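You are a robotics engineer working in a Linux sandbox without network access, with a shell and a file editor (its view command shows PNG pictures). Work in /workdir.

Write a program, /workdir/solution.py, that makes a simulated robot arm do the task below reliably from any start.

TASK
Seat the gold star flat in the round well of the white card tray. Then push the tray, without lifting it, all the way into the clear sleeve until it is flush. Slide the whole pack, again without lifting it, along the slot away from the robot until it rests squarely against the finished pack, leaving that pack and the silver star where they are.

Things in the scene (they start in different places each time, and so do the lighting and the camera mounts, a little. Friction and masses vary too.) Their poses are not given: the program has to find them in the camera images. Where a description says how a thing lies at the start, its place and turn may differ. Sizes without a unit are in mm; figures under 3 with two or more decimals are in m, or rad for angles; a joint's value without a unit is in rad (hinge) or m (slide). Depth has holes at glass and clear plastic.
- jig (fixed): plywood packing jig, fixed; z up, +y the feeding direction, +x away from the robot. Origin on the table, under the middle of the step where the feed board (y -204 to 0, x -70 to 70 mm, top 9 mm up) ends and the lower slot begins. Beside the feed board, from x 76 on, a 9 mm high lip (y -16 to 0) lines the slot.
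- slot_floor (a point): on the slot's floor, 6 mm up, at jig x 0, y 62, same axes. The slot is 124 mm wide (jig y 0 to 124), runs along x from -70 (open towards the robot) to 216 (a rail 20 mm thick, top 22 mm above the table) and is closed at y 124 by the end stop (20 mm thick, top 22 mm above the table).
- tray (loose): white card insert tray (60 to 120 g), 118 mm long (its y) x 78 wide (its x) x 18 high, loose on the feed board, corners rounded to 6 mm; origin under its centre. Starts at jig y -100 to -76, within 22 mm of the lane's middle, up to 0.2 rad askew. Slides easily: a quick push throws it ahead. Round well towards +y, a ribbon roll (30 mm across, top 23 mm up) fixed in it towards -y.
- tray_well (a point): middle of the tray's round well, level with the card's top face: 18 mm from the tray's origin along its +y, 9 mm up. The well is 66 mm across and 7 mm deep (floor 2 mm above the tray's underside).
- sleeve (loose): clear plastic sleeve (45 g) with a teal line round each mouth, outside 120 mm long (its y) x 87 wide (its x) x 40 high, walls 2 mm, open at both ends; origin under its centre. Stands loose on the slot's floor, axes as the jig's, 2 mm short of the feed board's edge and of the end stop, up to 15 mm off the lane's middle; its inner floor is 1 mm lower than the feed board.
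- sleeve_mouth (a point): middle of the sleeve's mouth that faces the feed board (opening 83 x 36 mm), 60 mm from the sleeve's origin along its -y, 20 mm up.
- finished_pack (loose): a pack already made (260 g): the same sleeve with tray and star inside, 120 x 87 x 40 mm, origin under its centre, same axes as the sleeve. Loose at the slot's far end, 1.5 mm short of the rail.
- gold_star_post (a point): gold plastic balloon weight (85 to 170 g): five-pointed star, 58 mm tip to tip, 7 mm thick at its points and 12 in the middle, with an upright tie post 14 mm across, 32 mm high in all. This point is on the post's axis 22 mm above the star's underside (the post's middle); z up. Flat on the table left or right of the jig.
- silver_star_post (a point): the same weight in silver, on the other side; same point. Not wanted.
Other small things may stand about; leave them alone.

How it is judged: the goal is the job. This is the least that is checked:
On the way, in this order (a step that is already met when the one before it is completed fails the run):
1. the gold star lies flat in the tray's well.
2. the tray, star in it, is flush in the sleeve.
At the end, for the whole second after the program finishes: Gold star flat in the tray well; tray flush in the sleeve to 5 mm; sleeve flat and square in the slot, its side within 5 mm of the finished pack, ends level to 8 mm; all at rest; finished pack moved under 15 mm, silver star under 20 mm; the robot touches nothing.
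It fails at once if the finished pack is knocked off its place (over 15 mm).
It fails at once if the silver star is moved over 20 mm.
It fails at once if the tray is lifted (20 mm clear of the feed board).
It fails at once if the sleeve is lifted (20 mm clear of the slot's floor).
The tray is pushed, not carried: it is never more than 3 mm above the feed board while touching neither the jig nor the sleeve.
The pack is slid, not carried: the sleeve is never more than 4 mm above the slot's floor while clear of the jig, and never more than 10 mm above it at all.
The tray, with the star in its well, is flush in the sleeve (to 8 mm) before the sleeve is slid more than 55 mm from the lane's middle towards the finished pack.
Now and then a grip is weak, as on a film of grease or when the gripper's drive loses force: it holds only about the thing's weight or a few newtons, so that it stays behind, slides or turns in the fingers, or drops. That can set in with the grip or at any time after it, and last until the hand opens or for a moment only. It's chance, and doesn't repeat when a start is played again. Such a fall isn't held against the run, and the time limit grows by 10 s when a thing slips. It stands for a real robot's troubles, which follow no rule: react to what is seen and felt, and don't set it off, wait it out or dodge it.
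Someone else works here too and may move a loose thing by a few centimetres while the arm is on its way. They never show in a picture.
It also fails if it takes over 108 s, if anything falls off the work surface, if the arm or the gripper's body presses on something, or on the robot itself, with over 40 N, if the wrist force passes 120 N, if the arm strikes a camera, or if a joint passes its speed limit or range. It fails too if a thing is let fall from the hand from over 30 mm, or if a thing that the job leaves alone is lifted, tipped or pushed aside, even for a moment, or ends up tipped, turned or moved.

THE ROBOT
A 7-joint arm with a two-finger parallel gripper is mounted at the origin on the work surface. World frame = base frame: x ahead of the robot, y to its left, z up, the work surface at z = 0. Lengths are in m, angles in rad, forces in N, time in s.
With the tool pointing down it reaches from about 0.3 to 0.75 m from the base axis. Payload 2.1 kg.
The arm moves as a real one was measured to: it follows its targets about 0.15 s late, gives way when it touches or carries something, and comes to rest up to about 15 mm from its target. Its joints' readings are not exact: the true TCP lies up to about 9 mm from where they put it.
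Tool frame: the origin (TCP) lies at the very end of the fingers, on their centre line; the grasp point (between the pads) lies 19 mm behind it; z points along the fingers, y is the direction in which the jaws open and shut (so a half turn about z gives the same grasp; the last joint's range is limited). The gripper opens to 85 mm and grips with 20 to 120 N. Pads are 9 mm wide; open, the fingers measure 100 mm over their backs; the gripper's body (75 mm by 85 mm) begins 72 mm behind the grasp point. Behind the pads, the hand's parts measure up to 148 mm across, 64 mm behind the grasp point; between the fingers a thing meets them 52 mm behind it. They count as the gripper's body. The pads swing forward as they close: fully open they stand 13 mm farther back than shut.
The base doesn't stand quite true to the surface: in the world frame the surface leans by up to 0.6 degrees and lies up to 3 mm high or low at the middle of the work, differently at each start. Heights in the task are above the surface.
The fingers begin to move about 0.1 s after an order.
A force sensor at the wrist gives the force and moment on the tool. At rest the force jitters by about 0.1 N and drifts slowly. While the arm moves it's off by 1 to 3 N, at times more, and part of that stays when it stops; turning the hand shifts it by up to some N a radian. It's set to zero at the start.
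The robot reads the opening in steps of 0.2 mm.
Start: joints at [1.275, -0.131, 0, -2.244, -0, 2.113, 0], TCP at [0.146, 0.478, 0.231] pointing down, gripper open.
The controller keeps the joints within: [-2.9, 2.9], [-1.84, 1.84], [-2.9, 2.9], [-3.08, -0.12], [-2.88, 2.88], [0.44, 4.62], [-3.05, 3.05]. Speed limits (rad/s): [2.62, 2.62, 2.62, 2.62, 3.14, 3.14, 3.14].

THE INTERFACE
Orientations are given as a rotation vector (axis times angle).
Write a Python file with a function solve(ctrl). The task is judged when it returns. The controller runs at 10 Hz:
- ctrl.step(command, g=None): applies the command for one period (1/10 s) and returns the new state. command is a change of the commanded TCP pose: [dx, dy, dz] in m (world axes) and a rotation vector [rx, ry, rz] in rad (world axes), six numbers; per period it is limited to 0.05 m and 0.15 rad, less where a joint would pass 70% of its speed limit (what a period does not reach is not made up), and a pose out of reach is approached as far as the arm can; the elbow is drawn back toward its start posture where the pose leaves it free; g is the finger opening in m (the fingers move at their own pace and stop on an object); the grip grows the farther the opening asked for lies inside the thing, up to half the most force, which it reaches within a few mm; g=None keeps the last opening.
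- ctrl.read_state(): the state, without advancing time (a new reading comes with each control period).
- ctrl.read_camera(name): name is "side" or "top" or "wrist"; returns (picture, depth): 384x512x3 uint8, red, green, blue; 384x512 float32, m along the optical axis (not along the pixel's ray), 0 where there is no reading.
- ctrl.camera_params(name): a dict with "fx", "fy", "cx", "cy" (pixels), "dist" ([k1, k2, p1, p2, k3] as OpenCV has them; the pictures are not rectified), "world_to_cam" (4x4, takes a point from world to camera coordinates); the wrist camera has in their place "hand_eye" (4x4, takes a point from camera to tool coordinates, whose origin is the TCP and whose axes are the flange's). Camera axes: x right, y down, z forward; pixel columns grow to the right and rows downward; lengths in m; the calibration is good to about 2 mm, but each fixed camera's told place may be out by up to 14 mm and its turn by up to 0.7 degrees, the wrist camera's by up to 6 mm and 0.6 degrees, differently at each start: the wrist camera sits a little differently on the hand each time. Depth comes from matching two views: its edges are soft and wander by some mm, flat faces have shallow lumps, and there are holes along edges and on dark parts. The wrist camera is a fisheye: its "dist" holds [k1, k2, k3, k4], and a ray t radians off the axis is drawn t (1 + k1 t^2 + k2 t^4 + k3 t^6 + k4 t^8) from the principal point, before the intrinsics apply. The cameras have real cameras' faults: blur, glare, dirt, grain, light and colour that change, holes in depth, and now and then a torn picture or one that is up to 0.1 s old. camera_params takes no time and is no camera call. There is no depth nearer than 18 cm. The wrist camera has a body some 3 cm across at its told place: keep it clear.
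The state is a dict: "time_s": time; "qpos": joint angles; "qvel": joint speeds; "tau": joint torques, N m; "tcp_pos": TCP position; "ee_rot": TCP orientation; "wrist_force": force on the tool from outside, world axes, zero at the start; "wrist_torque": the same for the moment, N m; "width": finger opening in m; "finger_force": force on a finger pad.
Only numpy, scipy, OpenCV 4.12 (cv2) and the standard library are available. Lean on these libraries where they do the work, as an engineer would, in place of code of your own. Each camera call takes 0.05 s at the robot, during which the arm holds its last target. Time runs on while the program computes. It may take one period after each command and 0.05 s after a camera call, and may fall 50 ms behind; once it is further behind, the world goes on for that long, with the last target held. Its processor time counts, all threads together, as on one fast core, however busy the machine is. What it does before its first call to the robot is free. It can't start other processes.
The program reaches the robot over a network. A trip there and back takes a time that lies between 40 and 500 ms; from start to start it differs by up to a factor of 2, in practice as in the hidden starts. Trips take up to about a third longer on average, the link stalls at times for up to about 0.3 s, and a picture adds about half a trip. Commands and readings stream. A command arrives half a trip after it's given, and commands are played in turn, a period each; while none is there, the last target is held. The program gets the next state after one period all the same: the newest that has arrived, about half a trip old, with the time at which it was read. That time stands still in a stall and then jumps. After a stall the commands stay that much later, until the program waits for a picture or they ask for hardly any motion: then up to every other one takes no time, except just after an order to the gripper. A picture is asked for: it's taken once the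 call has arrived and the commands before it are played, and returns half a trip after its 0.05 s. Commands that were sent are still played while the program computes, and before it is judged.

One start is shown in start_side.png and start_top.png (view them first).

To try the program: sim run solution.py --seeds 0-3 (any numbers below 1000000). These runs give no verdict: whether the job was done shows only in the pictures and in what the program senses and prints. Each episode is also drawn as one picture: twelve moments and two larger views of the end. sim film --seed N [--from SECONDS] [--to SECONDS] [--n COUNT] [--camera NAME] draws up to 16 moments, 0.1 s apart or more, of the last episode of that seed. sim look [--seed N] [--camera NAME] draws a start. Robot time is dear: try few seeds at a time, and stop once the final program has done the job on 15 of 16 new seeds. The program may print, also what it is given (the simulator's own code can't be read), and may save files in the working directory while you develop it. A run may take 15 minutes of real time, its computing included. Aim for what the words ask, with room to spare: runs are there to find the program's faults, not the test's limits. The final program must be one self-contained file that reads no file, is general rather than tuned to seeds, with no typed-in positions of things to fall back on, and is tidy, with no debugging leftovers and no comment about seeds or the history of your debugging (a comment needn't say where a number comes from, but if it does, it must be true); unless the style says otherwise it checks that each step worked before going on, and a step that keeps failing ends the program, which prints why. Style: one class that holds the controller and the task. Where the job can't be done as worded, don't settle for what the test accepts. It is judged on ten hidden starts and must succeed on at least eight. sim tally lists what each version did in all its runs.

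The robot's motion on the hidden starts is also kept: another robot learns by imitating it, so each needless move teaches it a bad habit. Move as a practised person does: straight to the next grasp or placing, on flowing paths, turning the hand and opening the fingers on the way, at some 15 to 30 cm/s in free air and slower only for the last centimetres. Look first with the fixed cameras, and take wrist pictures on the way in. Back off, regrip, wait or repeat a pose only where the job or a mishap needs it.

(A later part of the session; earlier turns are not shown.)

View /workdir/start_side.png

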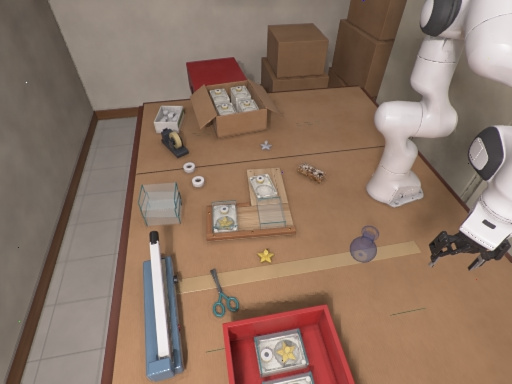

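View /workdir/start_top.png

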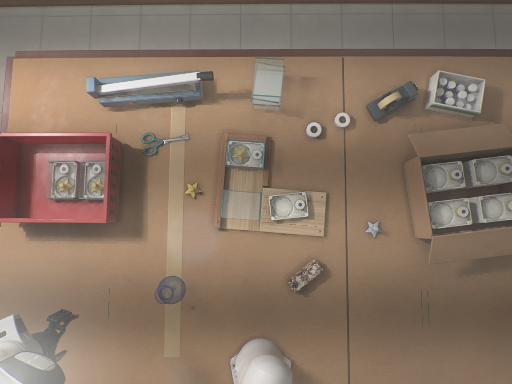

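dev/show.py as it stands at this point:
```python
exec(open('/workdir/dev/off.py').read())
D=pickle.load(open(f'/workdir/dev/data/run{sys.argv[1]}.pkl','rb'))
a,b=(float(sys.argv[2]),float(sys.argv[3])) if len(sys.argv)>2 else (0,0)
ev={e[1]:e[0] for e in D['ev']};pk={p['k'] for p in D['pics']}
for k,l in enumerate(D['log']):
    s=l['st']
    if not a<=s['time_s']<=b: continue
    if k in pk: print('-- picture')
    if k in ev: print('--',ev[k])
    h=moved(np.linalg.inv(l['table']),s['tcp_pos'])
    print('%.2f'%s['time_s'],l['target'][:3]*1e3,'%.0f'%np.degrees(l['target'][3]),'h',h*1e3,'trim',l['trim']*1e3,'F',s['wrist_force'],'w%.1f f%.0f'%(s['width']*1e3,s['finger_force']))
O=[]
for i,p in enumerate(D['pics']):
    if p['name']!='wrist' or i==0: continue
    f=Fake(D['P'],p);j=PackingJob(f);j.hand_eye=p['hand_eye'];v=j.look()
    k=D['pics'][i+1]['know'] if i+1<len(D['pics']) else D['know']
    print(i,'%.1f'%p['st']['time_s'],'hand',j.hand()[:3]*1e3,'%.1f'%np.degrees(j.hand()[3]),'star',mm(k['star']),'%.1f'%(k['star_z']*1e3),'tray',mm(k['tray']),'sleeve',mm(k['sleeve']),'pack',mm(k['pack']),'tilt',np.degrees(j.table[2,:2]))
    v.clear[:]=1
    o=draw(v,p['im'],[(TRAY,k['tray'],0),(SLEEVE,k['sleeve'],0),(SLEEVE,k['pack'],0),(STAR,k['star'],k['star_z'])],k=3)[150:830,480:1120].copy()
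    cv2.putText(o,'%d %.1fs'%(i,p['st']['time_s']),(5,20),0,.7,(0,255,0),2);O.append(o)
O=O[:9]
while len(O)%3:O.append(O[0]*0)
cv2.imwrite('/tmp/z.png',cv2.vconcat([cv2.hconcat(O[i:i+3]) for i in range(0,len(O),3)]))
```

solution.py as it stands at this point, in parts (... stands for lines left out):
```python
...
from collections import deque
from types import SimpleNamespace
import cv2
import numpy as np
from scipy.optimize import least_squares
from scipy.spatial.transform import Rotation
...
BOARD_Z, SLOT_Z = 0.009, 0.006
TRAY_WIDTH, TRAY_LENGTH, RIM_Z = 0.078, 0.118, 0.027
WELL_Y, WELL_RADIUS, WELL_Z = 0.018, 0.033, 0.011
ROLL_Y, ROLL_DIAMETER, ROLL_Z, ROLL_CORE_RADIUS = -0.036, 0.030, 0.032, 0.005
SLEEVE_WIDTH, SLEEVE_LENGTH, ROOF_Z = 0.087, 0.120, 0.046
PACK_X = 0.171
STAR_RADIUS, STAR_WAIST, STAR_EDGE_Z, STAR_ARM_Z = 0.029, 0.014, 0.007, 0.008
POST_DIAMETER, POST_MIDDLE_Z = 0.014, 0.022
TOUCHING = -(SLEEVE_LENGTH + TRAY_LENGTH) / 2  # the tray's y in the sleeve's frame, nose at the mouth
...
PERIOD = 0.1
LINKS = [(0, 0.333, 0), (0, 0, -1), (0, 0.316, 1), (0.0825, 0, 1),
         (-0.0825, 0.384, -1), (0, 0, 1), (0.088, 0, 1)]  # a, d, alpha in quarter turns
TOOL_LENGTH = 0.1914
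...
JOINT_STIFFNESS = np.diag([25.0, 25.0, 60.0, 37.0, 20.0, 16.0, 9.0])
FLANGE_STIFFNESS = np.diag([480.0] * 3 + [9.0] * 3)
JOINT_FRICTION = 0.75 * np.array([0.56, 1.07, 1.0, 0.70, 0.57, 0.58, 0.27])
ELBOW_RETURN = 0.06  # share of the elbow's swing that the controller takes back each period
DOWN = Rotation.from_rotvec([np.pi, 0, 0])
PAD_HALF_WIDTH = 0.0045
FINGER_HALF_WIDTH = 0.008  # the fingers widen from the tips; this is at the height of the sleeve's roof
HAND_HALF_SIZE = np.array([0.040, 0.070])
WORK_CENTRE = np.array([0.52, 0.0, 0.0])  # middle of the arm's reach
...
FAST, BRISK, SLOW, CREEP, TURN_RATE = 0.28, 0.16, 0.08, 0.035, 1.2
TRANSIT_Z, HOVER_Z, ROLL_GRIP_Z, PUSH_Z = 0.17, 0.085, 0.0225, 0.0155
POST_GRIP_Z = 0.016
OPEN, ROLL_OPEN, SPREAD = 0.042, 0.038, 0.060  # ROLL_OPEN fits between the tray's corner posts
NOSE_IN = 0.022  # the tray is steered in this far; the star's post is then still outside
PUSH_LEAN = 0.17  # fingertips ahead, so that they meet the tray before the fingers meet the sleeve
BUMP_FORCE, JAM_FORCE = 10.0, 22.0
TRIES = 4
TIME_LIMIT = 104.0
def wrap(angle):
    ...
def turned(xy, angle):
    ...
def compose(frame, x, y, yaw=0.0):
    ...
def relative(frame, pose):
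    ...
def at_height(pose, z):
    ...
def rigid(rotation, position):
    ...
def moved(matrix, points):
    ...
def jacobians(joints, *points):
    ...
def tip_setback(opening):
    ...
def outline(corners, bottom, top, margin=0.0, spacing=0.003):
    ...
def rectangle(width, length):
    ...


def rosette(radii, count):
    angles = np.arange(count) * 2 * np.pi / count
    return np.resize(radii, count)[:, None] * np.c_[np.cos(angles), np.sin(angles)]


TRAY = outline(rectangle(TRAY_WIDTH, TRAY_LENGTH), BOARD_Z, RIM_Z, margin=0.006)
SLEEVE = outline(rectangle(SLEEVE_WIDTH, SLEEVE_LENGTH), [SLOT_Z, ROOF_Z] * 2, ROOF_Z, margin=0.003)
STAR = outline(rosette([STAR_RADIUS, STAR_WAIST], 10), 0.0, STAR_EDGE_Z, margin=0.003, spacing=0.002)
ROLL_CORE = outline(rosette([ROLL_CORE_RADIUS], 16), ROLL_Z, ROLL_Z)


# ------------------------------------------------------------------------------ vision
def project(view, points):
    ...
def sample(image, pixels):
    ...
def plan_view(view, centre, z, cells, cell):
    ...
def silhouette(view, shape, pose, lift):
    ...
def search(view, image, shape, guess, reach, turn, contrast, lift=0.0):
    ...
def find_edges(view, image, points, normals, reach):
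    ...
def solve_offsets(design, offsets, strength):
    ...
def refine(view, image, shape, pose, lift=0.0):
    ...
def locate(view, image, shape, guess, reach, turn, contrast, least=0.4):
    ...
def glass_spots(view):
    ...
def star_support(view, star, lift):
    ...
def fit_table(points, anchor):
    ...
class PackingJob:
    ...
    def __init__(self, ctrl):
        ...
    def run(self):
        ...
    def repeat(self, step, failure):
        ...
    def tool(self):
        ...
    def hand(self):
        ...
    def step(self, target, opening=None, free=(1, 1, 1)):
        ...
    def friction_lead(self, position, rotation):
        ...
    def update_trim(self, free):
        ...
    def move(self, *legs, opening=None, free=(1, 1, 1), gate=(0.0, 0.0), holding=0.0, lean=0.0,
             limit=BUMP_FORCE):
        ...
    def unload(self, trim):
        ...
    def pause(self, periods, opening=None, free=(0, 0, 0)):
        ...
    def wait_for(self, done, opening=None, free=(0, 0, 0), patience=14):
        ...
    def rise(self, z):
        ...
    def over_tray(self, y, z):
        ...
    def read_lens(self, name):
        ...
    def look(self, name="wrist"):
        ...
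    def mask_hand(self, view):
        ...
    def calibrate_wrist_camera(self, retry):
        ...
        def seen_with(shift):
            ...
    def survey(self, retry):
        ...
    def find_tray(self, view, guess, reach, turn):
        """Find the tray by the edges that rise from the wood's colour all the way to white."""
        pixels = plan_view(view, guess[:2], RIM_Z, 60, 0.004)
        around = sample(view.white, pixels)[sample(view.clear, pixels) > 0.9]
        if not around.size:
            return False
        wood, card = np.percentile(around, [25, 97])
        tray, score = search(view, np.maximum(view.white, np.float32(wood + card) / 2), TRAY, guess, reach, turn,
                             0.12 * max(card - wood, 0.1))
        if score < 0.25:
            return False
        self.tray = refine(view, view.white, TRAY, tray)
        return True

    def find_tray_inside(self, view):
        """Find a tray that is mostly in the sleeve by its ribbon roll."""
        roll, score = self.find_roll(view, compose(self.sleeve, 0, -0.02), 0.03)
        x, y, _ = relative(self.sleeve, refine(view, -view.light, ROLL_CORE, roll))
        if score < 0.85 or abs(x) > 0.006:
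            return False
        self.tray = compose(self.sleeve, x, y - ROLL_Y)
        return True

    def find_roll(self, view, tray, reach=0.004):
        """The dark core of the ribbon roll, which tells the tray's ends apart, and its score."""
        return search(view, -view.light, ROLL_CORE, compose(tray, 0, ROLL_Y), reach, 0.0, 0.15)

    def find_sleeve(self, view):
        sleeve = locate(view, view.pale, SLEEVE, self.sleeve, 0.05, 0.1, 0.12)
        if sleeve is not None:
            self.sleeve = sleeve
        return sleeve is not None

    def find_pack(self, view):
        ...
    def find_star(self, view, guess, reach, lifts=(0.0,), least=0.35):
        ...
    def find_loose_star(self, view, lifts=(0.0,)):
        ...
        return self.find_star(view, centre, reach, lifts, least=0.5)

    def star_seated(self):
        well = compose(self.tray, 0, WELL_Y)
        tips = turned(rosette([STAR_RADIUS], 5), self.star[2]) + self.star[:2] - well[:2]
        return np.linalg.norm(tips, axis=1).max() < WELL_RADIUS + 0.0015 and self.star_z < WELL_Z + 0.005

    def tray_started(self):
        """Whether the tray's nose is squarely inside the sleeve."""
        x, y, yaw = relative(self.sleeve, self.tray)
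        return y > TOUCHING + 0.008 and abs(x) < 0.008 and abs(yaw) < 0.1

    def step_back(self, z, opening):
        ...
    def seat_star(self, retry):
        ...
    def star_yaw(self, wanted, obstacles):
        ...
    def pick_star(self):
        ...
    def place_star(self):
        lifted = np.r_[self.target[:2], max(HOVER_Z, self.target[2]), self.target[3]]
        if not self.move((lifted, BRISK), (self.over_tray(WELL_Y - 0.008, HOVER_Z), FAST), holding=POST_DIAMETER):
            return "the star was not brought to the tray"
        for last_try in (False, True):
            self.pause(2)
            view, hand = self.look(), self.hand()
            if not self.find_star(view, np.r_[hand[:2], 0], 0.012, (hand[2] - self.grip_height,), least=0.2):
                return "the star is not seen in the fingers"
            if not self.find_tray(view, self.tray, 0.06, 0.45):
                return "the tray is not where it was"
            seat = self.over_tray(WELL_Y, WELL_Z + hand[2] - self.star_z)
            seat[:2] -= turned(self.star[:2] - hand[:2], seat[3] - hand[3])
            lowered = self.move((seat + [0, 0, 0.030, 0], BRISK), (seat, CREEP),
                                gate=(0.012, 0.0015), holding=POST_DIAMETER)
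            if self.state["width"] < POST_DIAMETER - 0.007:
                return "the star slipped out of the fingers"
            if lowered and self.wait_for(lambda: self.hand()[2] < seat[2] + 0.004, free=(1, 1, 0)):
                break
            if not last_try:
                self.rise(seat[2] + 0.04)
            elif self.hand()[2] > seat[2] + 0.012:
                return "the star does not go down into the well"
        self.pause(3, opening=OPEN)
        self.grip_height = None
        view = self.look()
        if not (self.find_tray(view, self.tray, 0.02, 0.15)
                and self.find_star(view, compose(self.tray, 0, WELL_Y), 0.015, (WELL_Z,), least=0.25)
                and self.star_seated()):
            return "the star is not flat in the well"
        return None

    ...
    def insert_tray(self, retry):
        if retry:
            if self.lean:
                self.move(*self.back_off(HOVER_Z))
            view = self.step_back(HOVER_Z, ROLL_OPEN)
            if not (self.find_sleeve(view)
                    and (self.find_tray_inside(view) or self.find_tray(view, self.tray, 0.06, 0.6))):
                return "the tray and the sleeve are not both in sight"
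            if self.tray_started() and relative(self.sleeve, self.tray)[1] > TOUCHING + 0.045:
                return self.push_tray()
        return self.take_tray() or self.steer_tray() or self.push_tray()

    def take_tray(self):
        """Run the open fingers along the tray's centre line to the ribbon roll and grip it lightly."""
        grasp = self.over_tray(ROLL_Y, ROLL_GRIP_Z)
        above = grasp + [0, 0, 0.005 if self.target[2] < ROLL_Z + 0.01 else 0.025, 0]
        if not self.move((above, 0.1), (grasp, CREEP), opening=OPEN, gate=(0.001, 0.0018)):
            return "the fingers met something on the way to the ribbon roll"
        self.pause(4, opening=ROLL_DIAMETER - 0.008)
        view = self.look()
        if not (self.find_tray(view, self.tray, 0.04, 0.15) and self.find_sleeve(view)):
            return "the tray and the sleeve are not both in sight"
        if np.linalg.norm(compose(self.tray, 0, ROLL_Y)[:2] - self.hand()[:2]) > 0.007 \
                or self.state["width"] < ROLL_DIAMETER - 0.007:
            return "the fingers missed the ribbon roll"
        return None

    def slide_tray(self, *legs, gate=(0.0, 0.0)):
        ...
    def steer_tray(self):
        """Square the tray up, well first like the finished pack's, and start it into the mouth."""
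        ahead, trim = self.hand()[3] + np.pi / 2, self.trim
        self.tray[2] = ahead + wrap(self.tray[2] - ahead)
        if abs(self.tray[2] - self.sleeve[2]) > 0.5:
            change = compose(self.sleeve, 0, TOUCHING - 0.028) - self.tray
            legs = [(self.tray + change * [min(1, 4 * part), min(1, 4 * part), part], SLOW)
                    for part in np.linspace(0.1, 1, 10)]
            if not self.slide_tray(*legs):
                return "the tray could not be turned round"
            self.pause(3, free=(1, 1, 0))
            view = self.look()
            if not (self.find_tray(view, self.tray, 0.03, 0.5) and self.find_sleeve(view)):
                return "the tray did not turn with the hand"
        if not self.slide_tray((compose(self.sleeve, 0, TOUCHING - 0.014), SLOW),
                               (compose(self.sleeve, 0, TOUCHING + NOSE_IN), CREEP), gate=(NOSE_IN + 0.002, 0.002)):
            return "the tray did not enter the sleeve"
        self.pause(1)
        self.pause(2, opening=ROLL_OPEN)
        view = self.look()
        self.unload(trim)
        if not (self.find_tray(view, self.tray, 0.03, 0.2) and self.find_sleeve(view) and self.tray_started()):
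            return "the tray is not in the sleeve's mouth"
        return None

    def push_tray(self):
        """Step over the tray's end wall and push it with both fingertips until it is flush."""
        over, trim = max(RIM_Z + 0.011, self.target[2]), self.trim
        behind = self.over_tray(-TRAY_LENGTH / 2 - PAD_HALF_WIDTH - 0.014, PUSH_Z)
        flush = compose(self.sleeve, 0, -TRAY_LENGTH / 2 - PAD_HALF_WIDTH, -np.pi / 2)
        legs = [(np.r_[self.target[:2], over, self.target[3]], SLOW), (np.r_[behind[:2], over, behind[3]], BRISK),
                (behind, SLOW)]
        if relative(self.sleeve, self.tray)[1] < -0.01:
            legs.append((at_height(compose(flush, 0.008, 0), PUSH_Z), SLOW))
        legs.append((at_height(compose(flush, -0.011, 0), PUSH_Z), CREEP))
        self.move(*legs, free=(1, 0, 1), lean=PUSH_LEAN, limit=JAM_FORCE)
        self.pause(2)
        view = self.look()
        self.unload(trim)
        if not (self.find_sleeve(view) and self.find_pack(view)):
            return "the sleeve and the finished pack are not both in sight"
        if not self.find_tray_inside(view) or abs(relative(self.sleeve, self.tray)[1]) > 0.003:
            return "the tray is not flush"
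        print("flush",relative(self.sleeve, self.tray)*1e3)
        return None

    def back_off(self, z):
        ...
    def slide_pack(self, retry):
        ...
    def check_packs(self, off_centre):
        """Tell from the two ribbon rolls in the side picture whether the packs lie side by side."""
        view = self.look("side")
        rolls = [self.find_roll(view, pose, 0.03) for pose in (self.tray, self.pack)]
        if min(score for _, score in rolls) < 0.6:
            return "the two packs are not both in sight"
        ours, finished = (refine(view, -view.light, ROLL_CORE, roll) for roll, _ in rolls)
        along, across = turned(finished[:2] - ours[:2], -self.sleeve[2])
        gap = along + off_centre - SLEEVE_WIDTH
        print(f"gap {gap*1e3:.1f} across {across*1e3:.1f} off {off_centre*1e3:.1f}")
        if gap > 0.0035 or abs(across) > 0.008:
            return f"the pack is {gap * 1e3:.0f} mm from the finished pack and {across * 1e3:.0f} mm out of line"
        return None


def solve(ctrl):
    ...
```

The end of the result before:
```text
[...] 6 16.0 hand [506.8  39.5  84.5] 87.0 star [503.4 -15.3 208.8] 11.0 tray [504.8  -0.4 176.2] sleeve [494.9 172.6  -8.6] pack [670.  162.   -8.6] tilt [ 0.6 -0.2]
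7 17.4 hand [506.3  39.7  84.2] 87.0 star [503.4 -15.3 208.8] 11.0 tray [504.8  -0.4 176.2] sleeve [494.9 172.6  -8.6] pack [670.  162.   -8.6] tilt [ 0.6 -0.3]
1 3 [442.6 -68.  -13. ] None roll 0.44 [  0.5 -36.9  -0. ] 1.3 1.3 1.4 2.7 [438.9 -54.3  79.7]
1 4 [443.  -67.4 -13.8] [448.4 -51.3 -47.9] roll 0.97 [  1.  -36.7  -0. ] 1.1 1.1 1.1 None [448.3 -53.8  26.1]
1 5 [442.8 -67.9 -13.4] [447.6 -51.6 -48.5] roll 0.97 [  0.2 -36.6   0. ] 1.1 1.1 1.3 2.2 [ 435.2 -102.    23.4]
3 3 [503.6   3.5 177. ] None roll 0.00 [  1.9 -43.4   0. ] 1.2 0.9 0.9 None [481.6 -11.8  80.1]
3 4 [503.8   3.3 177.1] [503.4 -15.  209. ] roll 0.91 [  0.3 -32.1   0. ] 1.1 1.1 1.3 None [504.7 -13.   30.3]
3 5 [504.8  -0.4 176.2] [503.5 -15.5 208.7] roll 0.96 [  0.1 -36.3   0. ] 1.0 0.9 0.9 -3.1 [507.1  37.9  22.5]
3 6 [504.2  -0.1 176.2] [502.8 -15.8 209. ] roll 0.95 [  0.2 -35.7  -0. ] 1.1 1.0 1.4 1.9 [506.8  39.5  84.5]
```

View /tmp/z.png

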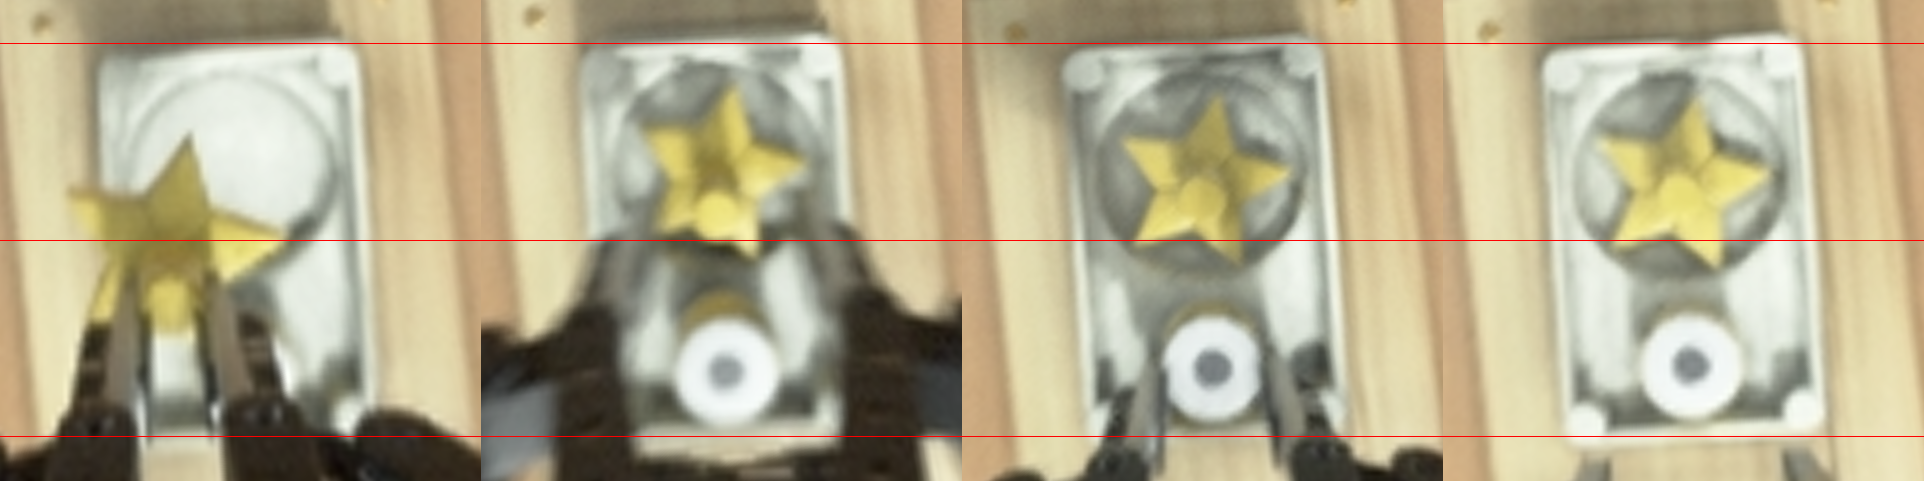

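```bash
cd /workdir; python3 - <<'E'
s=open('solution.py').read()
def rep(a,b):
    global s
    assert s.count(a)==1,(s.count(a),a)
    s=s.replace(a,b)
rep("TRAY = outline(rectangle(TRAY_WIDTH, TRAY_LENGTH), BOARD_Z, RIM_Z, margin=0.006)","# A wall of the tray looks white in light and like the wood in shade, so half its height is counted.\nTRAY = outline(rectangle(TRAY_WIDTH, TRAY_LENGTH), (BOARD_Z + RIM_Z) / 2, RIM_Z, margin=0.006)")
rep('''        self.tray = refine(view, view.white, TRAY, tray)
        return True
''','''        self.tray = refine(view, view.white, TRAY, tray)
        roll, score = self.find_roll(view, self.tray)
        x, y, _ = relative(self.tray, roll)
        if score > SURE_ROLL and abs(x) < 0.002:
            self.tray = compose(self.tray, 0, y - ROLL_Y)
        return True
''')
rep('''        x, y, _ = relative(self.sleeve, refine(view, -view.light, ROLL_CORE, roll))
        if score < 0.85 or''','''        x, y, _ = relative(self.sleeve, roll)
        if score < SURE_ROLL or''')
rep('''        return search(view, -view.light, ROLL_CORE, compose(tray, 0, ROLL_Y), reach, 0.0, 0.15)
''','''        roll, score = search(view, -view.light, ROLL_CORE, compose(tray, 0, ROLL_Y), reach, 0.0, 0.15)
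        return refine(view, -view.light, ROLL_CORE, roll), score
''')
rep("def find_roll(self, view, tray, reach=0.004)","def find_roll(self, view, tray, reach=0.005)")
rep("TRIES = 4\n","SURE_ROLL = 0.85  # match score above which a dark spot is taken for the ribbon roll's core\nTRIES = 4\n")
rep('''        rolls = [self.find_roll(view, pose, 0.03) for pose in (self.tray, self.pack)]
        if min(score for _, score in rolls) < 0.6:
            return "the two packs are not both in sight"
        ours, finished = (refine(view, -view.light, ROLL_CORE, roll) for roll, _ in rolls)
''','''        (ours, finished), scores = zip(*(self.find_roll(view, pose, 0.03) for pose in (self.tray, self.pack)))
        if min(scores) < 0.6:
            return "the two packs are not both in sight"
''')
rep("(self.over_tray(WELL_Y - 0.008, HOVER_Z), FAST)","(self.over_tray(-0.008, HOVER_Z), FAST)")
rep("SLEEVE, self.sleeve, 0.05,","SLEEVE, self.sleeve, 0.06,")
rep('''        if not (self.find_tray(view, self.tray, 0.04, 0.15) and self.find_sleeve(view)):
''','''        if not (self.find_tray(view, self.tray, 0.04, 0.15) and (self.tray_astray() or self.find_sleeve(view))):
''')
rep('''            if not (self.find_sleeve(view)
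                    and (self.find_tray_inside(view) or self.find_tray(view, self.tray, 0.06, 0.6))):
                return "the tray and the sleeve are not both in sight"
''','''            inside = not self.tray_astray() and self.find_sleeve(view) and self.find_tray_inside(view)
            if not (inside or self.find_tray(view, self.tray, 0.06, 1.0)):
                return "the tray is not in sight"
''')
rep('''    def tray_started(self):''','''    def tray_astray(self):
        """Whether the tray must be turned round before its well leads into the sleeve."""
        return abs(relative(self.sleeve, self.tray)[2]) > 0.5

    def tray_started(self):''')
rep('''        if abs(self.tray[2] - self.sleeve[2]) > 0.5:
            change = compose(self.sleeve, 0, TOUCHING - 0.028) - self.tray
''','''        if self.tray_astray():
            x, y, _ = relative(self.sleeve, self.tray)
            change = compose(self.sleeve, x, min(y, TOUCHING - 0.045)) - self.tray
''')
rep('''            if not (self.find_tray(view, self.tray, 0.03, 0.5) and self.find_sleeve(view)):
''','''            if not (self.find_tray(view, self.tray, 0.03, 0.4) and self.find_sleeve(view)):
''')
open('solution.py','w').write(s)
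E
python3 dev/mk.py; sim run dev/rec.py --seeds 11; python3 dev/show.py 4 13 60 | awk 'NR%2==0 || /--/ || /hand/'
```

View /tmp/z.png

```text
seed 11: ran (32.91 s, 0.5 s of it while the program computed)
  peaks (forces smoothed over 0.04 s; joint_speed as a share of its limit): {'wrist_N': 7.59, 'joint_speed': 0.55}
  printed:
    flush [1.70440821 0.33661137 0.        ]
    gap 0.2 across -1.0 off 1.7
    done
    run 4 cpu [0.03, 0.25, 0.04, 0.1, 0.05, 0.04, 0.08, 0.07, 0.06, 0] delay 0.48 handeye [-2.3  3.2  0.9]
seed 11 drawn, picture: /workdir/pics/film_6_11.png
1 run
13.10 [505.8  35.5  22.6] 87 h [505.3  35.   24.9] trim [ 1.7 -1.5  0.6] F [ 0.1 -0.1  0.2] w42.0 f0
13.36 [505.8  35.5  22.5] 87 h [505.9  35.   24.9] trim [ 1.7 -1.5  0.8] F [0.  0.2 0.3] w42.0 f0
13.56 [505.8  35.5  22.5] 87 h [505.7  34.9  23. ] trim [ 1.7 -1.5  0.8] F [-0.1 -0.1  0.2] w42.0 f0
-- picture
-- steer_tray
14.15 [506.2  35.4  22.5] 86 h [506.7  34.9  23. ] trim [ 1.7 -1.5  0.8] F [-0.7  0.3  1.3] w26.1 f59
14.39 [510.6  34.2  21.6] 79 h [506.7  34.9  23. ] trim [ 1.3 -1.2  0.8] F [-0.8  0.4  1.3] w26.1 f59
14.52 [518.6  31.4  20.3] 66 h [506.7  34.8  23. ] trim [ 1.  -1.1  0.8] F [0.2 0.1 0.2] w26.1 f59
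14.76 [525.8  27.1  20. ] 53 h [508.3  34.4  23. ] trim [ 1.  -0.9  0.8] F [-0.4 -0.6  1.3] w26.1 f59
14.97 [531.7  21.4  20. ] 39 h [514.5  31.8  23.1] trim [ 1.  -0.9  0.8] F [-0.3  0.1  2.9] w26.1 f59
15.11 [536.   14.4  20. ] 25 h [519.9  27.5  23.1] trim [1.3 0.  0.8] F [-0.9 -0.8  3.1] w26.1 f59
15.38 [538.5   6.6  20. ] 11 h [528.8  20.6  23.1] trim [1.9 0.8 0.8] F [-1.6 -0.3  3.2] w26.1 f59
15.57 [539.1  -1.6  20. ] -2 h [533.1  15.6  23.1] trim [2.3 0.9 0.8] F [-1.7 -0.1  3.3] w26.1 f59
15.78 [537.7  -9.8  20. ] -16 h [536.7   9.4  23.1] trim [2.5 0.9 0.8] F [-1.5 -0.4  3.9] w26.1 f59
15.98 [534.5 -17.3  20. ] -30 h [538.7   2.   23.1] trim [2.5 0.9 0.8] F [-1.4  0.7  3.7] w26.1 f59
16.15 [529.5 -23.9  20. ] -44 h [538.9  -4.5  23.2] trim [2.5 0.9 0.8] F [-0.6  0.6  1.1] w26.1 f59
16.32 [523.1 -29.   20. ] -57 h [537.9 -11.2  23.1] trim [2.5 0.9 0.8] F [-1.1  0.9  3.1] w26.1 f59
16.57 [515.7 -32.6  20. ] -71 h [535.5 -18.7  23. ] trim [2.  1.1 0.8] F [-1.3  1.8  5.4] w26.1 f60
16.78 [507.7 -34.3  20. ] -85 h [530.6 -23.8  23.1] trim [1.7 1.4 0.8] F [-1.1  2.3  5.2] w26.1 f60
16.98 [501.4 -34.6  20. ] -95 h [524.6 -27.6  23.1] trim [1.7 1.2 0.8] F [0.2 2.5 5.1] w26.1 f60
17.18 [499.8 -34.6  20. ] -98 h [517.2 -30.1  23.1] trim [1.9 0.7 0.8] F [0.7 1.5 5.2] w26.1 f60
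17.39 [499.8 -34.6  20. ] -98 h [509.6 -30.9  23. ] trim [ 2.  -0.2  0.8] F [0.6 1.8 4.9] w26.1 f60
-- picture
18.28 [499.5 -31.3  20.4] -98 h [505.5 -31.4  23.4] trim [ 0.2 -1.8  0.8] F [0.9 2.9 4.6] w26.1 f60
18.48 [498.4 -18.6  20.4] -97 h [505.5 -31.4  23.3] trim [-1.7 -2.8  0.8] F [0.6 2.8 5.2] w26.1 f60
18.54 [497.1  -2.7  20.4] -97 h [505.4 -31.3  23.1] trim [-2.9 -3.   0.8] F [1.3 1.9 4.9] w26.1 f60
18.86 [496.2  11.5  20.4] -97 h [503.3 -26.9  23.1] trim [-3.5 -2.8  0.8] F [ 1.2 -2.2  6. ] w26.1 f60
19.08 [496.5  20.5  20.4] -96 h [500.3 -14.1  23.2] trim [-4.  -2.7  0.8] F [ 0.8 -3.   5.5] w26.1 f60
19.24 [496.9  24.   20.4] -96 h [498.3  -0.7  23.3] trim [-4.1 -2.9  0.8] F [ 0.2 -2.2  5.9] w26.1 f60
19.47 [496.9  24.   20.4] -96 h [496.6  13.1  23.4] trim [-4.1 -2.8  0.8] F [ 0.1 -2.   5.3] w26.1 f60
19.67 [497.7  30.9  20.4] -96 h [496.3  17.9  23.5] trim [-4.1 -2.8  0.8] F [ 0.2 -2.4  5.4] w26.1 f60
19.88 [498.5  37.9  20.4] -96 h [496.3  18.2  23.5] trim [-4.  -2.3  0.8] F [ 0.2 -2.2  5.1] w26.1 f60
20.03 [499.3  44.7  20.4] -96 h [496.4  19.1  23.5] trim [-3.9 -1.7  0.8] F [-0.1 -3.7  6.3] w26.1 f60
20.27 [499.8  48.9  20.4] -96 h [496.5  29.2  23.6] trim [-3.7 -1.1  0.8] F [ 0.  -2.5  5.9] w26.1 f60
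20.48 [499.9  49.6  20.4] -96 h [496.3  37.8  23.7] trim [-3.2 -1.7  0.8] F [ 0.1 -2.2  4.4] w26.1 f60
20.68 [499.9  49.6  20.4] -96 h [496.2  45.1  23.7] trim [-2.8 -1.9  0.8] F [-0.4 -1.6  4. ] w26.1 f60
-- picture
-- push_tray
21.39 [495.   47.5  22.1] -96 h [495.   47.4  21.4] trim [ 1.7 -1.5  0.8] F [-0.6  0.2  2.4] w38.0 f1
21.62 [494.9  46.2  29.5] -96 h [495.   47.5  21.4] trim [ 1.7 -1.5  0.8] F [-0.6  0.1  2.5] w38.0 f1
21.79 [493.4  31.3  37. ] -97 h [495.1  47.   21.4] trim [ 1.7 -1.5  0.8] F [-0.1  1.6  1.2] w38.0 f0
22.02 [491.2   9.9  33.4] -97 h [497.6  41.   25. ] trim [ 1.3 -1.5  0.7] F [-0.1  0.9 -0.1] w38.0 f0
22.23 [490.9   6.2  21.9] -97 h [498.8  30.6  32.7] trim [ 0.7 -1.5  1.1] F [0.  1.4 0.5] w38.0 f0
22.40 [492.3  16.1  15.9] -97 h [496.3   9.2  32.4] trim [ 0.7 -1.5  1.1] F [ 0.3 -0.6  0. ] w38.0 f0
22.62 [494.4  31.6  15.5] -97 h [489.4   0.4  24.6] trim [-0.5 -1.5  0.9] F [-0.3 -1.   0.1] w38.0 f0
22.83 [496.6  47.4  15.5] -97 h [489.3  14.8  16.2] trim [ 1.1 -1.5  1.3] F [0.7 0.3 0.1] w38.0 f0
23.00 [498.8  63.3  15.5] -97 h [490.7  23.5  14.9] trim [ 2.1 -1.5  1.5] F [-0.5 -1.1  0.3] w38.0 f0
23.23 [501.   79.1  15.5] -97 h [494.4  39.3  16.1] trim [ 2.  -1.5  1.4] F [-1.1 -3.   0.5] w38.0 f2
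23.41 [503.2  94.9  15.5] -96 h [496.6  53.3  16.2] trim [ 1.9 -1.5  1.2] F [-0.9 -2.4 -0.5] w38.0 f1
23.62 [505.  108.6  15.5] -96 h [498.1  66.8  15.8] trim [ 2.3 -1.5  1. ] F [-1.9 -4.9  0.6] w38.0 f3
23.82 [506.1 117.3  15.5] -96 h [499.9  82.5  15.5] trim [ 2.6 -1.5  1.1] F [-1.8 -4.5  0.7] w38.0 f3
24.01 [506.8 124.   15.5] -96 h [501.7  96.9  15.4] trim [ 2.8 -1.5  1.2] F [-2.  -4.7  0.8] w38.0 f3
24.20 [507.3 128.2  15.5] -96 h [502.9 106.1  15.4] trim [ 3.3 -1.5  1.2] F [-2.2 -5.   1.1] w38.0 f3
24.43 [507.4 128.8  15.5] -96 h [504.2 113.6  15.3] trim [ 3.6 -1.5  1.2] F [-2.1 -4.7  1.2] w38.0 f3
24.63 [507.4 128.8  15.5] -96 h [504.7 119.2  14.5] trim [ 3.7 -1.5  1.2] F [-2.6 -4.5  0.8] w38.0 f3
-- picture
-- slide_pack
25.32 [505.  116.5  12.4] -96 h [505.4 119.8  12.4] trim [ 1.7 -1.5  0.8] F [-2.4 -4.5  0.3] w38.0 f2
25.52 [503.8 106.5  17.7] -96 h [505.9 119.5  12.4] trim [ 1.7 -1.5  0.8] F [-0.4 -0.4  0.7] w45.1 f0
25.68 [502.9 102.6  39.5] -96 h [504.7 116.9  11. ] trim [ 1.4 -1.2  0.9] F [-0.2  0.7  0.4] w59.9 f0
25.88 [498.9 108.8  56.1] -89 h [505.5 110.5  11.5] trim [ 1.5 -1.1  1.8] F [-0.3  0.5  0. ] w59.9 f0
26.13 [491.  121.6  58. ] -76 h [506.8 104.4  31.5] trim [ 1.2 -0.9  2. ] F [-0.2  0.1 -0.2] w59.9 f0
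26.30 [482.5 135.1  58. ] -63 h [504.5 110.2  53.5] trim [ 1.2 -0.9  2. ] F [0.  0.3 1.3] w59.9 f0
26.53 [474.  148.7  58. ] -49 h [492.6 120.4  59.4] trim [-0.4 -2.   1. ] F [ 0.3 -0.   0.9] w59.9 f0
26.71 [465.5 162.3  58. ] -35 h [483.3 132.2  56.3] trim [-0.1 -1.7  0.9] F [-0.   0.3  0.1] w59.9 f0
26.93 [457.  175.9  58. ] -21 h [475.9 143.7  55.9] trim [-0.1 -1.7  0.9] F [-0.2  0.2  0.1] w59.9 f0
27.12 [450.1 186.9  55. ] -10 h [467.9 156.3  55.4] trim [-0.1 -1.7  0.9] F [-0.1 -0.1  0.5] w59.9 f0
27.31 [448.  190.2  43. ] -7 h [459.8 170.2  55.6] trim [-0.1 -1.7  0.9] F [-0.4 -0.8  0.3] w59.9 f0
27.53 [448.  190.3  27. ] -7 h [450.5 184.7  54.2] trim [ 0.  -1.7  1.5] F [-0.4  0.9  0.3] w59.9 f0
27.72 [451.1 189.9  14.2] -7 h [445.7 187.7  48.1] trim [ 0.5 -1.3  1.6] F [-0.3 -0.2  0.8] w59.9 f0
27.93 [463.3 188.5  10.5] -7 h [444.5 186.7  32.3] trim [ 1.6 -0.4  1.3] F [-0.2 -0.1  0.4] w59.9 f0
28.09 [479.2 186.6  10.4] -7 h [445.8 187.   19.7] trim [2.2 0.3 1.4] F [-0.5  0.2  0.3] w59.9 f0
28.31 [495.  184.7  10.4] -7 h [457.3 186.9  12.1] trim [2.  0.8 1.6] F [-0.9  0.5  0.4] w59.9 f0
28.52 [510.9 182.8  10.4] -7 h [475.2 183.7  11.7] trim [1.9 1.4 0.9] F [-1.   0.6 -0.1] w59.9 f0
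28.71 [526.8 180.9  10.4] -7 h [490.6 183.   12.1] trim [1.9 1.4 0.9] F [-0.8 -0.3 -0.2] w59.9 f0
28.93 [541.3 179.1  10.4] -7 h [506.6 181.3  11.8] trim [1.9 1.4 0.9] F [-0.9 -0.6  0.1] w59.9 f0
29.10 [550.7 178.   10.4] -7 h [520.4 179.7  11.6] trim [1.9 1.4 0.9] F [-1.2  0.1 -0.5] w59.9 f0
29.33 [555.7 177.4  10.4] -7 h [538.2 177.7  11.3] trim [2.  2.3 0.4] F [-0.9 -0.1  0.2] w59.9 f0
29.50 [556.9 177.3  10.4] -7 h [547.6 176.6  11. ] trim [2.  2.7 0.3] F [-1.2 -0.5  0.5] w59.9 f0
29.73 [556.9 177.3  10.4] -7 h [554.6 176.8  10.4] trim [2.1 2.9 0.3] F [-1.1 -0.5  0.5] w59.9 f0
29.89 [555.4 177.4  10. ] -7 h [556.4 177.4   9.9] trim [ 1.7 -1.5  0.8] F [-1.8 -0.3  1.2] w59.9 f1
30.13 [547.7 178.3  10.7] -7 h [556.4 177.4   9.9] trim [ 1.7 -1.5  0.8] F [-1.7 -0.4  0.8] w59.9 f1
30.32 [536.7 179.7  21.9] -7 h [556.4 177.1   9.8] trim [ 1.7 -1.5  0.8] F [-1.2  0.7  0.5] w59.9 f0
30.52 [531.  180.4  49.7] -7 h [553.3 176.    8. ] trim [ 1.5 -1.   1.1] F [0.2 0.3 0.2] w59.9 f0
30.73 [527.5 180.8  76. ] -7 h [543.7 179.8  12. ] trim [ 1.5 -0.7  2.1] F [-0.2 -0.1 -0.8] w59.9 f0
30.93 [526.4 181.   84.7] -7 h [539.4 182.8  37.7] trim [ 1.7 -1.2  1.9] F [ 0.1 -0.  -0.7] w59.9 f0
2 3.3 hand [355.6 262.7  79.1] 3.4 star [378.3 266.5 -19. ] 0.0 tray [482.6  -2.2 176.8] sleeve [494.9 172.6  -8.6] pack [670.  162.   -8.6] tilt [1.  0.6]
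3 8.5 hand [482.4   6.2  80.4] 86.5 star [482.9   4.   -8.1] 63.2 tray [503.4   1.5 177.4] sleeve [494.9 172.6  -8.6] pack [670.  162.   -8.6] tilt [ 0.5 -0.1]
4 11.8 hand [504.2 -14.7  30.2] 87.4 star [502.9 -16.8 208.5] 11.0 tray [503.8  -0.5 176.9] sleeve [494.9 172.6  -8.6] pack [670.  162.   -8.6] tilt [ 0.5 -0.2]
5 14.1 hand [506.7  34.9  23. ] 87.1 star [502.9 -16.8 208.5] 11.0 tray [504.8  -0.   -8.6] sleeve [494.9 172.6  -8.6] pack [670.  162.   -8.6] tilt [ 0.5 -0.2]
6 18.0 hand [505.5 -31.4  23.4] -97.3 star [502.9 -16.8 208.5] 11.0 tray [503.7  84.   -6.7] sleeve [515.1 180.3  -6.7] pack [670.  162.   -8.6] tilt [ 1.3 -0.5]
7 21.3 hand [495.   47.5  21.4] -96.2 star [502.9 -16.8 208.5] 11.0 tray [499.9  81.4  -6.8] sleeve [513.2 181.   -6.4] pack [670.  162.   -8.6] tilt [ 1.3 -0.4]
8 25.1 hand [505.4 119.8  12.4] -96.2 star [502.9 -16.8 208.5] 11.0 tray [608.9 171.   -6.8] sleeve [607.2 171.2  -6.8] pack [691.3 160.6  -5.7] tilt [2.1 0.1]
```

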